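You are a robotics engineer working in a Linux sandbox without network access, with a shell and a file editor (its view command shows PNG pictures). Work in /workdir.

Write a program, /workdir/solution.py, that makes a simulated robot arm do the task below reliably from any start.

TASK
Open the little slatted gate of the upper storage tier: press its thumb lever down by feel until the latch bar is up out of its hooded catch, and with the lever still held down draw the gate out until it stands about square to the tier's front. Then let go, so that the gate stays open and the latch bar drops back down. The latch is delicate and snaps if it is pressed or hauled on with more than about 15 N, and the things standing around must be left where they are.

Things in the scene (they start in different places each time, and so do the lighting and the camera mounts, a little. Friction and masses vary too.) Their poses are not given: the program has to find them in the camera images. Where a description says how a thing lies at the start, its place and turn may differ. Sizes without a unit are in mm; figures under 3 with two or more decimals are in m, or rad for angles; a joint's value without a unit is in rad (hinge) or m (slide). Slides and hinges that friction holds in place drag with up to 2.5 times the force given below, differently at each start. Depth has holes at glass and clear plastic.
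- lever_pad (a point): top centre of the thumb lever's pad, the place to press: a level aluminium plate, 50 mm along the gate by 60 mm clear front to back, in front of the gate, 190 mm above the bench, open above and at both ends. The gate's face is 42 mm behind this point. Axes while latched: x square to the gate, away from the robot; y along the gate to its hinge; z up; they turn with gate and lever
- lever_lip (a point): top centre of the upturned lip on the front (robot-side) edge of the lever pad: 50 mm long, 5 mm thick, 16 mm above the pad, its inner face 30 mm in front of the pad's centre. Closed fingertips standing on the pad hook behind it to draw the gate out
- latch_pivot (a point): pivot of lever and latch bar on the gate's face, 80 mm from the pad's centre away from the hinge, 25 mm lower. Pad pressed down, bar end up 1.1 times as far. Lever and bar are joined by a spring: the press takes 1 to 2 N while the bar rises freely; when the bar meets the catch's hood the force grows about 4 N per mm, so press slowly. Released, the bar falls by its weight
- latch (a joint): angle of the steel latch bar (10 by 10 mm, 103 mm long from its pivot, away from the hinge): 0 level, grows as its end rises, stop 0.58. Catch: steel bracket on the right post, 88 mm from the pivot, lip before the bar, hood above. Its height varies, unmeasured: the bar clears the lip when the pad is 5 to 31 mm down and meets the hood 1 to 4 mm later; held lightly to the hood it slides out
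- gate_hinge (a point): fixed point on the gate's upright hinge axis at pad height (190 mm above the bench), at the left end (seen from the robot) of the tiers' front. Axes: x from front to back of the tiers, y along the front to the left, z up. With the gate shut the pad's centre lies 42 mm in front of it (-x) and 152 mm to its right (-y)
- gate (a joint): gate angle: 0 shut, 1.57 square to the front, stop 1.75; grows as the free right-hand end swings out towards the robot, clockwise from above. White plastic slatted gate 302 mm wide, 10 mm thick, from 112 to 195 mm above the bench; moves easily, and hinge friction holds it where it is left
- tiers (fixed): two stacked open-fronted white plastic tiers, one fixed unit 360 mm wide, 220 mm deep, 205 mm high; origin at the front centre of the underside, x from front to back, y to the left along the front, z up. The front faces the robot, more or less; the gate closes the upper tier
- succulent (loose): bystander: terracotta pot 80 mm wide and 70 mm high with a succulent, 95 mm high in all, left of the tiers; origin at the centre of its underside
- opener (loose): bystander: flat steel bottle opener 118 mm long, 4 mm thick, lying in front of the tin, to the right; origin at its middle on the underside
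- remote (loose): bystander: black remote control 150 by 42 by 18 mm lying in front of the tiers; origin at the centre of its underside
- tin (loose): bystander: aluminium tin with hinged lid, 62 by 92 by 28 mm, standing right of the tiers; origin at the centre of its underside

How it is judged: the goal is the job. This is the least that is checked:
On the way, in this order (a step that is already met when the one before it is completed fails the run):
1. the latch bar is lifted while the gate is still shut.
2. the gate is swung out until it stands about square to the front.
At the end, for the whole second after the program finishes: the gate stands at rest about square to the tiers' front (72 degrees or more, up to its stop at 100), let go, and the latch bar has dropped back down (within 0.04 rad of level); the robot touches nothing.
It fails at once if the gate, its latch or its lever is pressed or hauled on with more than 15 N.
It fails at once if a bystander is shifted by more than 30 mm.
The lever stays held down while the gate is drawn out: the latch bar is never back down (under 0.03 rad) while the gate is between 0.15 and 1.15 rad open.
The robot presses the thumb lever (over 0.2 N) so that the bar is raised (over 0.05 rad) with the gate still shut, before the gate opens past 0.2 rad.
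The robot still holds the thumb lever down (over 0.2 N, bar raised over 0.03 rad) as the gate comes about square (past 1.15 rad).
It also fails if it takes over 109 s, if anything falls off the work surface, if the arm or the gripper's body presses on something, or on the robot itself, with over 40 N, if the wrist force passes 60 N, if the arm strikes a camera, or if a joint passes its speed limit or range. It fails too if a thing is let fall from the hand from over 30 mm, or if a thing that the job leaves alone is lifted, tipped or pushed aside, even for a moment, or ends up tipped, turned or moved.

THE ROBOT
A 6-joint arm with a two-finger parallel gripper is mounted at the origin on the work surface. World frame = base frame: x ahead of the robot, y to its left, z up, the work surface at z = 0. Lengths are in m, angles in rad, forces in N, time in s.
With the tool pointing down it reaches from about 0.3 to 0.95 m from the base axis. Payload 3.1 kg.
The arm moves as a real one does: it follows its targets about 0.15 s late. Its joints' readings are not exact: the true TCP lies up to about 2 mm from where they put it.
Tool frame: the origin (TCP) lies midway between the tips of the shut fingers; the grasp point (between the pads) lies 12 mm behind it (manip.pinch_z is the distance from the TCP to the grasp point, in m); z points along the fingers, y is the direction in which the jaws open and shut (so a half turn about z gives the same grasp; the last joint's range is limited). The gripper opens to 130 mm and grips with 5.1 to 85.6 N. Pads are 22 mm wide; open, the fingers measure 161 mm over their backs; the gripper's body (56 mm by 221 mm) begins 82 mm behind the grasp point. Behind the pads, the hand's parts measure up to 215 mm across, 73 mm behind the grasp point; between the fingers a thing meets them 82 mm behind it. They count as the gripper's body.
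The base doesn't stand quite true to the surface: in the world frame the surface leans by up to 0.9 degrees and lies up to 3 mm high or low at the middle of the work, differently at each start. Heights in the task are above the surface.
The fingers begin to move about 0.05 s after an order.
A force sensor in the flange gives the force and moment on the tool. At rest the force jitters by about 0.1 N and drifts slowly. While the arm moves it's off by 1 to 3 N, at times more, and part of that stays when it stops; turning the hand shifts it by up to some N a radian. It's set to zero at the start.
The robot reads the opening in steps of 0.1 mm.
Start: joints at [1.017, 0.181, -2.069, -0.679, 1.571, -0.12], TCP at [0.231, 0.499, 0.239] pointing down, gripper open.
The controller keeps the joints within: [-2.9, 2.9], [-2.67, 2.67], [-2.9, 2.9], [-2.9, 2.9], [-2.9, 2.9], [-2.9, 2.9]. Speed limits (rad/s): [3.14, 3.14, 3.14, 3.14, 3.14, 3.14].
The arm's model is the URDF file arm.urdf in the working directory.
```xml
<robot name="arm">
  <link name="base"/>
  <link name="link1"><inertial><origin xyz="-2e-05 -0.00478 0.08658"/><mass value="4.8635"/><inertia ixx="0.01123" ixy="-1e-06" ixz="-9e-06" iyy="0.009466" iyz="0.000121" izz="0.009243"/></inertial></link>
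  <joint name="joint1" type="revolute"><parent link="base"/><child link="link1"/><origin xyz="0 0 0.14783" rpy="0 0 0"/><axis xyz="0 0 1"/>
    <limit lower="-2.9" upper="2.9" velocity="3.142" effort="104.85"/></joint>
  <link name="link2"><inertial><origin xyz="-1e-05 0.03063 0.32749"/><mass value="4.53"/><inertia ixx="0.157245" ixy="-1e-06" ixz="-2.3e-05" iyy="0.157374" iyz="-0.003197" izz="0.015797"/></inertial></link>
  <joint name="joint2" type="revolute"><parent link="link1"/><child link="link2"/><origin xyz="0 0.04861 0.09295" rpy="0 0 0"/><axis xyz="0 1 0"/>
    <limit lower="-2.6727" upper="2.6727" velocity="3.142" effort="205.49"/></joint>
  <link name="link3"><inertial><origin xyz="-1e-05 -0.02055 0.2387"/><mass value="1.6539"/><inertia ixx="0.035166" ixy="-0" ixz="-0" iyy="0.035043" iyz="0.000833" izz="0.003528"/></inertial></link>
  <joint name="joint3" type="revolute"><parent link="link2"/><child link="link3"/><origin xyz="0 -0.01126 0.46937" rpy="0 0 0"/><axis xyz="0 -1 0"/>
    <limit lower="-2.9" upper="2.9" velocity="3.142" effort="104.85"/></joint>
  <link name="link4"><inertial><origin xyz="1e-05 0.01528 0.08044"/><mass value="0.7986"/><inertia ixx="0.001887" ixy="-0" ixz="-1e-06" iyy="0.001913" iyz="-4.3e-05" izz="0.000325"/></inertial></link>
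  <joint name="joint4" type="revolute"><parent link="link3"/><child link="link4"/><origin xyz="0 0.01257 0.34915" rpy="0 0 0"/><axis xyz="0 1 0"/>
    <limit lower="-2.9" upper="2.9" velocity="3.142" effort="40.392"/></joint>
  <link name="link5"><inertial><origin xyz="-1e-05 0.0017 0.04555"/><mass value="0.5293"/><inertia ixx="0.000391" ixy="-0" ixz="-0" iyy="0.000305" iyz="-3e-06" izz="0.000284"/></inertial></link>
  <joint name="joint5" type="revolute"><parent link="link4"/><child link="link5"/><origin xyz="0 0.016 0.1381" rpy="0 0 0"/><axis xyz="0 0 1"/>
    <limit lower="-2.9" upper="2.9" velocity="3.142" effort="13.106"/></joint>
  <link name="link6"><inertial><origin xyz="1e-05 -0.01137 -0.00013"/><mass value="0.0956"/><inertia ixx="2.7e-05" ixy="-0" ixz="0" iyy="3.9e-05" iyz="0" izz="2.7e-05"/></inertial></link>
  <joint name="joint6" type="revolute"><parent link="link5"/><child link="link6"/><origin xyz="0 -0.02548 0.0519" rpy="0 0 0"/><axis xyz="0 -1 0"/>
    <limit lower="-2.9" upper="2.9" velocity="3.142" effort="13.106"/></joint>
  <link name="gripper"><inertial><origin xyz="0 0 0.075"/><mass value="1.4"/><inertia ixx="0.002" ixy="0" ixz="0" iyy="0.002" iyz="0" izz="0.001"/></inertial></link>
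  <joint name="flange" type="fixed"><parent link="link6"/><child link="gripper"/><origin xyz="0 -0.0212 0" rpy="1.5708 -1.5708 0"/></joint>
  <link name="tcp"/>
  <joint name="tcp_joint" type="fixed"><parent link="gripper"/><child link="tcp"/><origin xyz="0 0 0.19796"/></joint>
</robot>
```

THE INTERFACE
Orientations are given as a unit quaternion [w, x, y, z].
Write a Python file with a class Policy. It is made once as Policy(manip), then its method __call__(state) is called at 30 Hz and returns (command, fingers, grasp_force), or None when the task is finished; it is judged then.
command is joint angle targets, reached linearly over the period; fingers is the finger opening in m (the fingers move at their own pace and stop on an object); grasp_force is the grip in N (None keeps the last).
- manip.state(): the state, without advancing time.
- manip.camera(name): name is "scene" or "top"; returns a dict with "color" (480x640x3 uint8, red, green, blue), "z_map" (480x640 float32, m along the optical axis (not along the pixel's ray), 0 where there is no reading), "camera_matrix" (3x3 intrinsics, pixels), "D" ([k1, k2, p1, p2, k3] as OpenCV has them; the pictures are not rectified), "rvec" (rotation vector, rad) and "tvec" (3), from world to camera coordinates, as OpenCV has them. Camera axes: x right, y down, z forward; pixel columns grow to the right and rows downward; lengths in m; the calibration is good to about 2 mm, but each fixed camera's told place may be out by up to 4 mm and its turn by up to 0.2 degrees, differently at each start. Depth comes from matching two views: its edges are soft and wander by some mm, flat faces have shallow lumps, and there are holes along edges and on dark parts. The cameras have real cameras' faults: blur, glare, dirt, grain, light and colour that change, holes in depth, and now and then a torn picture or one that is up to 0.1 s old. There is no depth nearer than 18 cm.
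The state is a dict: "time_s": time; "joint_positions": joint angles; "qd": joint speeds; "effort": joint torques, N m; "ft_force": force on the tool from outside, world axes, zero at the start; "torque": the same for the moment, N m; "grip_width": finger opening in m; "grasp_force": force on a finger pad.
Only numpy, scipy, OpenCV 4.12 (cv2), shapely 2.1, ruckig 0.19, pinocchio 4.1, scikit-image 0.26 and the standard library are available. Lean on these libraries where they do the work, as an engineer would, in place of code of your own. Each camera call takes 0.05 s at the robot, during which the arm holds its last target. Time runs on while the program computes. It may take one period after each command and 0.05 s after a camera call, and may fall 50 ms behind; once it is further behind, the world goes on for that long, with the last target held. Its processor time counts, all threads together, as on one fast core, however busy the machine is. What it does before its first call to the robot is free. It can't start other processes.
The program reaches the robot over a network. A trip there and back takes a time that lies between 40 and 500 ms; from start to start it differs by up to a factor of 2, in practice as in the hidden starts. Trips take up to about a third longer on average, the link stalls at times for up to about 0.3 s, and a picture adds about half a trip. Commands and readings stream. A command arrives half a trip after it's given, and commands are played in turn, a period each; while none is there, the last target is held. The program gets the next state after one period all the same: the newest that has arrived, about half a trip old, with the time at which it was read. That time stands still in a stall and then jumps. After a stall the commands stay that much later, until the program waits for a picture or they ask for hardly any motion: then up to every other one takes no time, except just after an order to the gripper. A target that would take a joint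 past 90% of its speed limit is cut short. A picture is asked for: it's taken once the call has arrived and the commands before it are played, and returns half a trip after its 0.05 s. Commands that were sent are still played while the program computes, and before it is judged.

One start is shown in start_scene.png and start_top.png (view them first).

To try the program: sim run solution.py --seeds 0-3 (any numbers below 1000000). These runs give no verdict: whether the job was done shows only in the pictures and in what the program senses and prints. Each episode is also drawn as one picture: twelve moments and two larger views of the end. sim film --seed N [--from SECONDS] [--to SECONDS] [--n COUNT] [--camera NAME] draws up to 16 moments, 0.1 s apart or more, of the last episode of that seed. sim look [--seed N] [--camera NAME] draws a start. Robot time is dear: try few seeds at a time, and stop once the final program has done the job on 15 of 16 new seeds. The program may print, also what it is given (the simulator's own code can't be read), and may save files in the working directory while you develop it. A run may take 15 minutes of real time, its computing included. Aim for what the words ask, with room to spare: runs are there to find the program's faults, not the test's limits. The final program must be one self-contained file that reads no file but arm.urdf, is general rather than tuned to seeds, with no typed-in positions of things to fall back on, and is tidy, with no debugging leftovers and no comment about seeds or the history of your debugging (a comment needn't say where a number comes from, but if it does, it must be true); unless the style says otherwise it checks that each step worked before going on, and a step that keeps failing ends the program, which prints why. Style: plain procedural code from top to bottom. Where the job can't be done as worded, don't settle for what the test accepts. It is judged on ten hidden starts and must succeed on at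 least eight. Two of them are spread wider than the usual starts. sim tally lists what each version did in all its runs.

View /workdir/start_scene.png

View /workdir/start_top.png

```bash
cd /workdir; ls -la; cat arm.urdf | head -80; sim --help; sim run --help; sim look --help; sim film --help; nproc; python -c "import matplotlib; print(matplotlib.__version__)"
```

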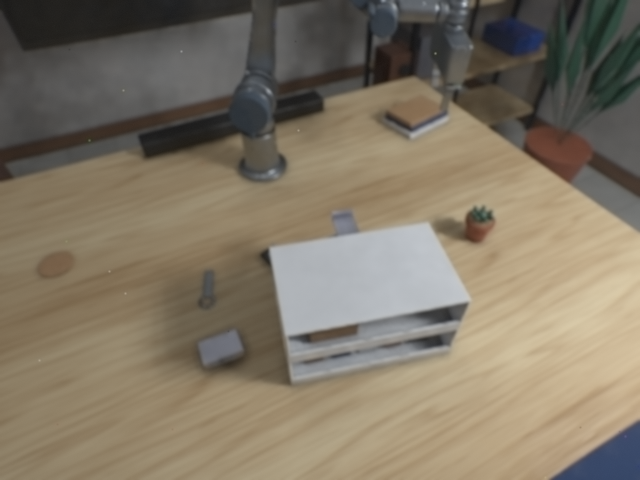

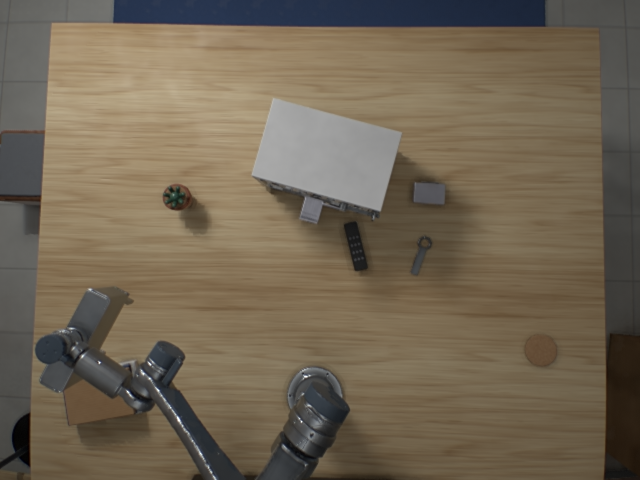

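```text
total 524
drwxr-xr-x  3 agent agent   4096 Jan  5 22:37 .
drwxr-xr-x 23 root  root    4096 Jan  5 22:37 ..
-rw-r--r--  1 agent agent   3044 Jan  1  1970 arm.urdf
drwxr-xr-x  2 agent agent   4096 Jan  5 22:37 pics
-rw-r--r--  1 agent agent 271158 Jan  1  1970 start_scene.png
-rw-r--r--  1 agent agent 242938 Jan  1  1970 start_top.png
<robot name="arm">
  <link name="base"/>
  <link name="link1"><inertial><origin xyz="-2e-05 -0.00478 0.08658"/><mass value="4.8635"/><inertia ixx="0.01123" ixy="-1e-06" ixz="-9e-06" iyy="0.009466" iyz="0.000121" izz="0.009243"/></inertial></link>
  <joint name="joint1" type="revolute"><parent link="base"/><child link="link1"/><origin xyz="0 0 0.14783" rpy="0 0 0"/><axis xyz="0 0 1"/>
    <limit lower="-2.9" upper="2.9" velocity="3.142" effort="104.85"/></joint>
  <link name="link2"><inertial><origin xyz="-1e-05 0.03063 0.32749"/><mass value="4.53"/><inertia ixx="0.157245" ixy="-1e-06" ixz="-2.3e-05" iyy="0.157374" iyz="-0.003197" izz="0.015797"/></inertial></link>
  <joint name="joint2" type="revolute"><parent link="link1"/><child link="link2"/><origin xyz="0 0.04861 0.09295" rpy="0 0 0"/><axis xyz="0 1 0"/>
    <limit lower="-2.6727" upper="2.6727" velocity="3.142" effort="205.49"/></joint>
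  <link name="link3"><inertial><origin xyz="-1e-05 -0.02055 0.2387"/><mass value="1.6539"/><inertia ixx="0.035166" ixy="-0" ixz="-0" iyy="0.035043" iyz="0.000833" izz="0.003528"/></inertial></link>
  <joint name="joint3" type="revolute"><parent link="link2"/><child link="link3"/><origin xyz="0 -0.01126 0.46937" rpy="0 0 0"/><axis xyz="0 -1 0"/>
    <limit lower="-2.9" upper="2.9" velocity="3.142" effort="104.85"/></joint>
  <link name="link4"><inertial><origin xyz="1e-05 0.01528 0.08044"/><mass value="0.7986"/><inertia ixx="0.001887" ixy="-0" ixz="-1e-06" iyy="0.001913" iyz="-4.3e-05" izz="0.000325"/></inertial></link>
  <joint name="joint4" type="revolute"><parent link="link3"/><child link="link4"/><origin xyz="0 0.01257 0.34915" rpy="0 0 0"/><axis xyz="0 1 0"/>
    <limit lower="-2.9" upper="2.9" velocity="3.142" effort="40.392"/></joint>
  <link name="link5"><inertial><origin xyz="-1e-05 0.0017 0.04555"/><mass value="0.5293"/><inertia ixx="0.000391" ixy="-0" ixz="-0" iyy="0.000305" iyz="-3e-06" izz="0.000284"/></inertial></link>
  <joint name="joint5" type="revolute"><parent link="link4"/><child link="link5"/><origin xyz="0 0.016 0.1381" rpy="0 0 0"/><axis xyz="0 0 1"/>
    <limit lower="-2.9" upper="2.9" velocity="3.142" effort="13.106"/></joint>
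  <link name="link6"><inertial><origin xyz="1e-05 -0.01137 -0.00013"/><mass value="0.0956"/><inertia ixx="2.7e-05" ixy="-0" ixz="0" iyy="3.9e-05" iyz="0" izz="2.7e-05"/></inertial></link>
  <joint name="joint6" type="revolute"><parent link="link5"/><child link="link6"/><origin xyz="0 -0.02548 0.0519" rpy="0 0 0"/><axis xyz="0 -1 0"/>
    <limit lower="-2.9" upper="2.9" velocity="3.142" effort="13.106"/></joint>
  <link name="gripper"><inertial><origin xyz="0 0 0.075"/><mass value="1.4"/><inertia ixx="0.002" ixy="0" ixz="0" iyy="0.002" iyz="0" izz="0.001"/></inertial></link>
  <joint name="flange" type="fixed"><parent link="link6"/><child link="gripper"/><origin xyz="0 -0.0212 0" rpy="1.5708 -1.5708 0"/></joint>
  <link name="tcp"/>
  <joint name="tcp_joint" type="fixed"><parent link="gripper"/><child link="tcp"/><origin xyz="0 0 0.19796"/></joint>
</robot>usage: sim [-h] {run,look,film,tally} ...

positional arguments:
  {run,look,film,tally}

options:
  -h, --help            show this help message and exit
usage: sim run [-h] [--seeds SEEDS] [--film] program

positional arguments:
  program

options:
  -h, --help     show this help message and exit
  --seeds SEEDS
  --film
usage: sim look [-h] [--seed SEED] [--camera CAMERA]

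options:
  -h, --help       show this help message and exit
  --seed SEED
  --camera CAMERA
usage: sim film [-h] [--seed SEED] [--from START] [--to STOP] [--n N]
                [--camera CAMERA]

options:
  -h, --help       show this help message and exit
  --seed SEED
  --from START
  --to STOP
  --n N
  --camera CAMERA
4
Traceback (most recent call last):
  File "<string>", line 1, in <module>
    import matplotlib; print(matplotlib.__version__)
    ^^^^^^^^^^^^^^^^^
ModuleNotFoundError: No module named 'matplotlib'
```

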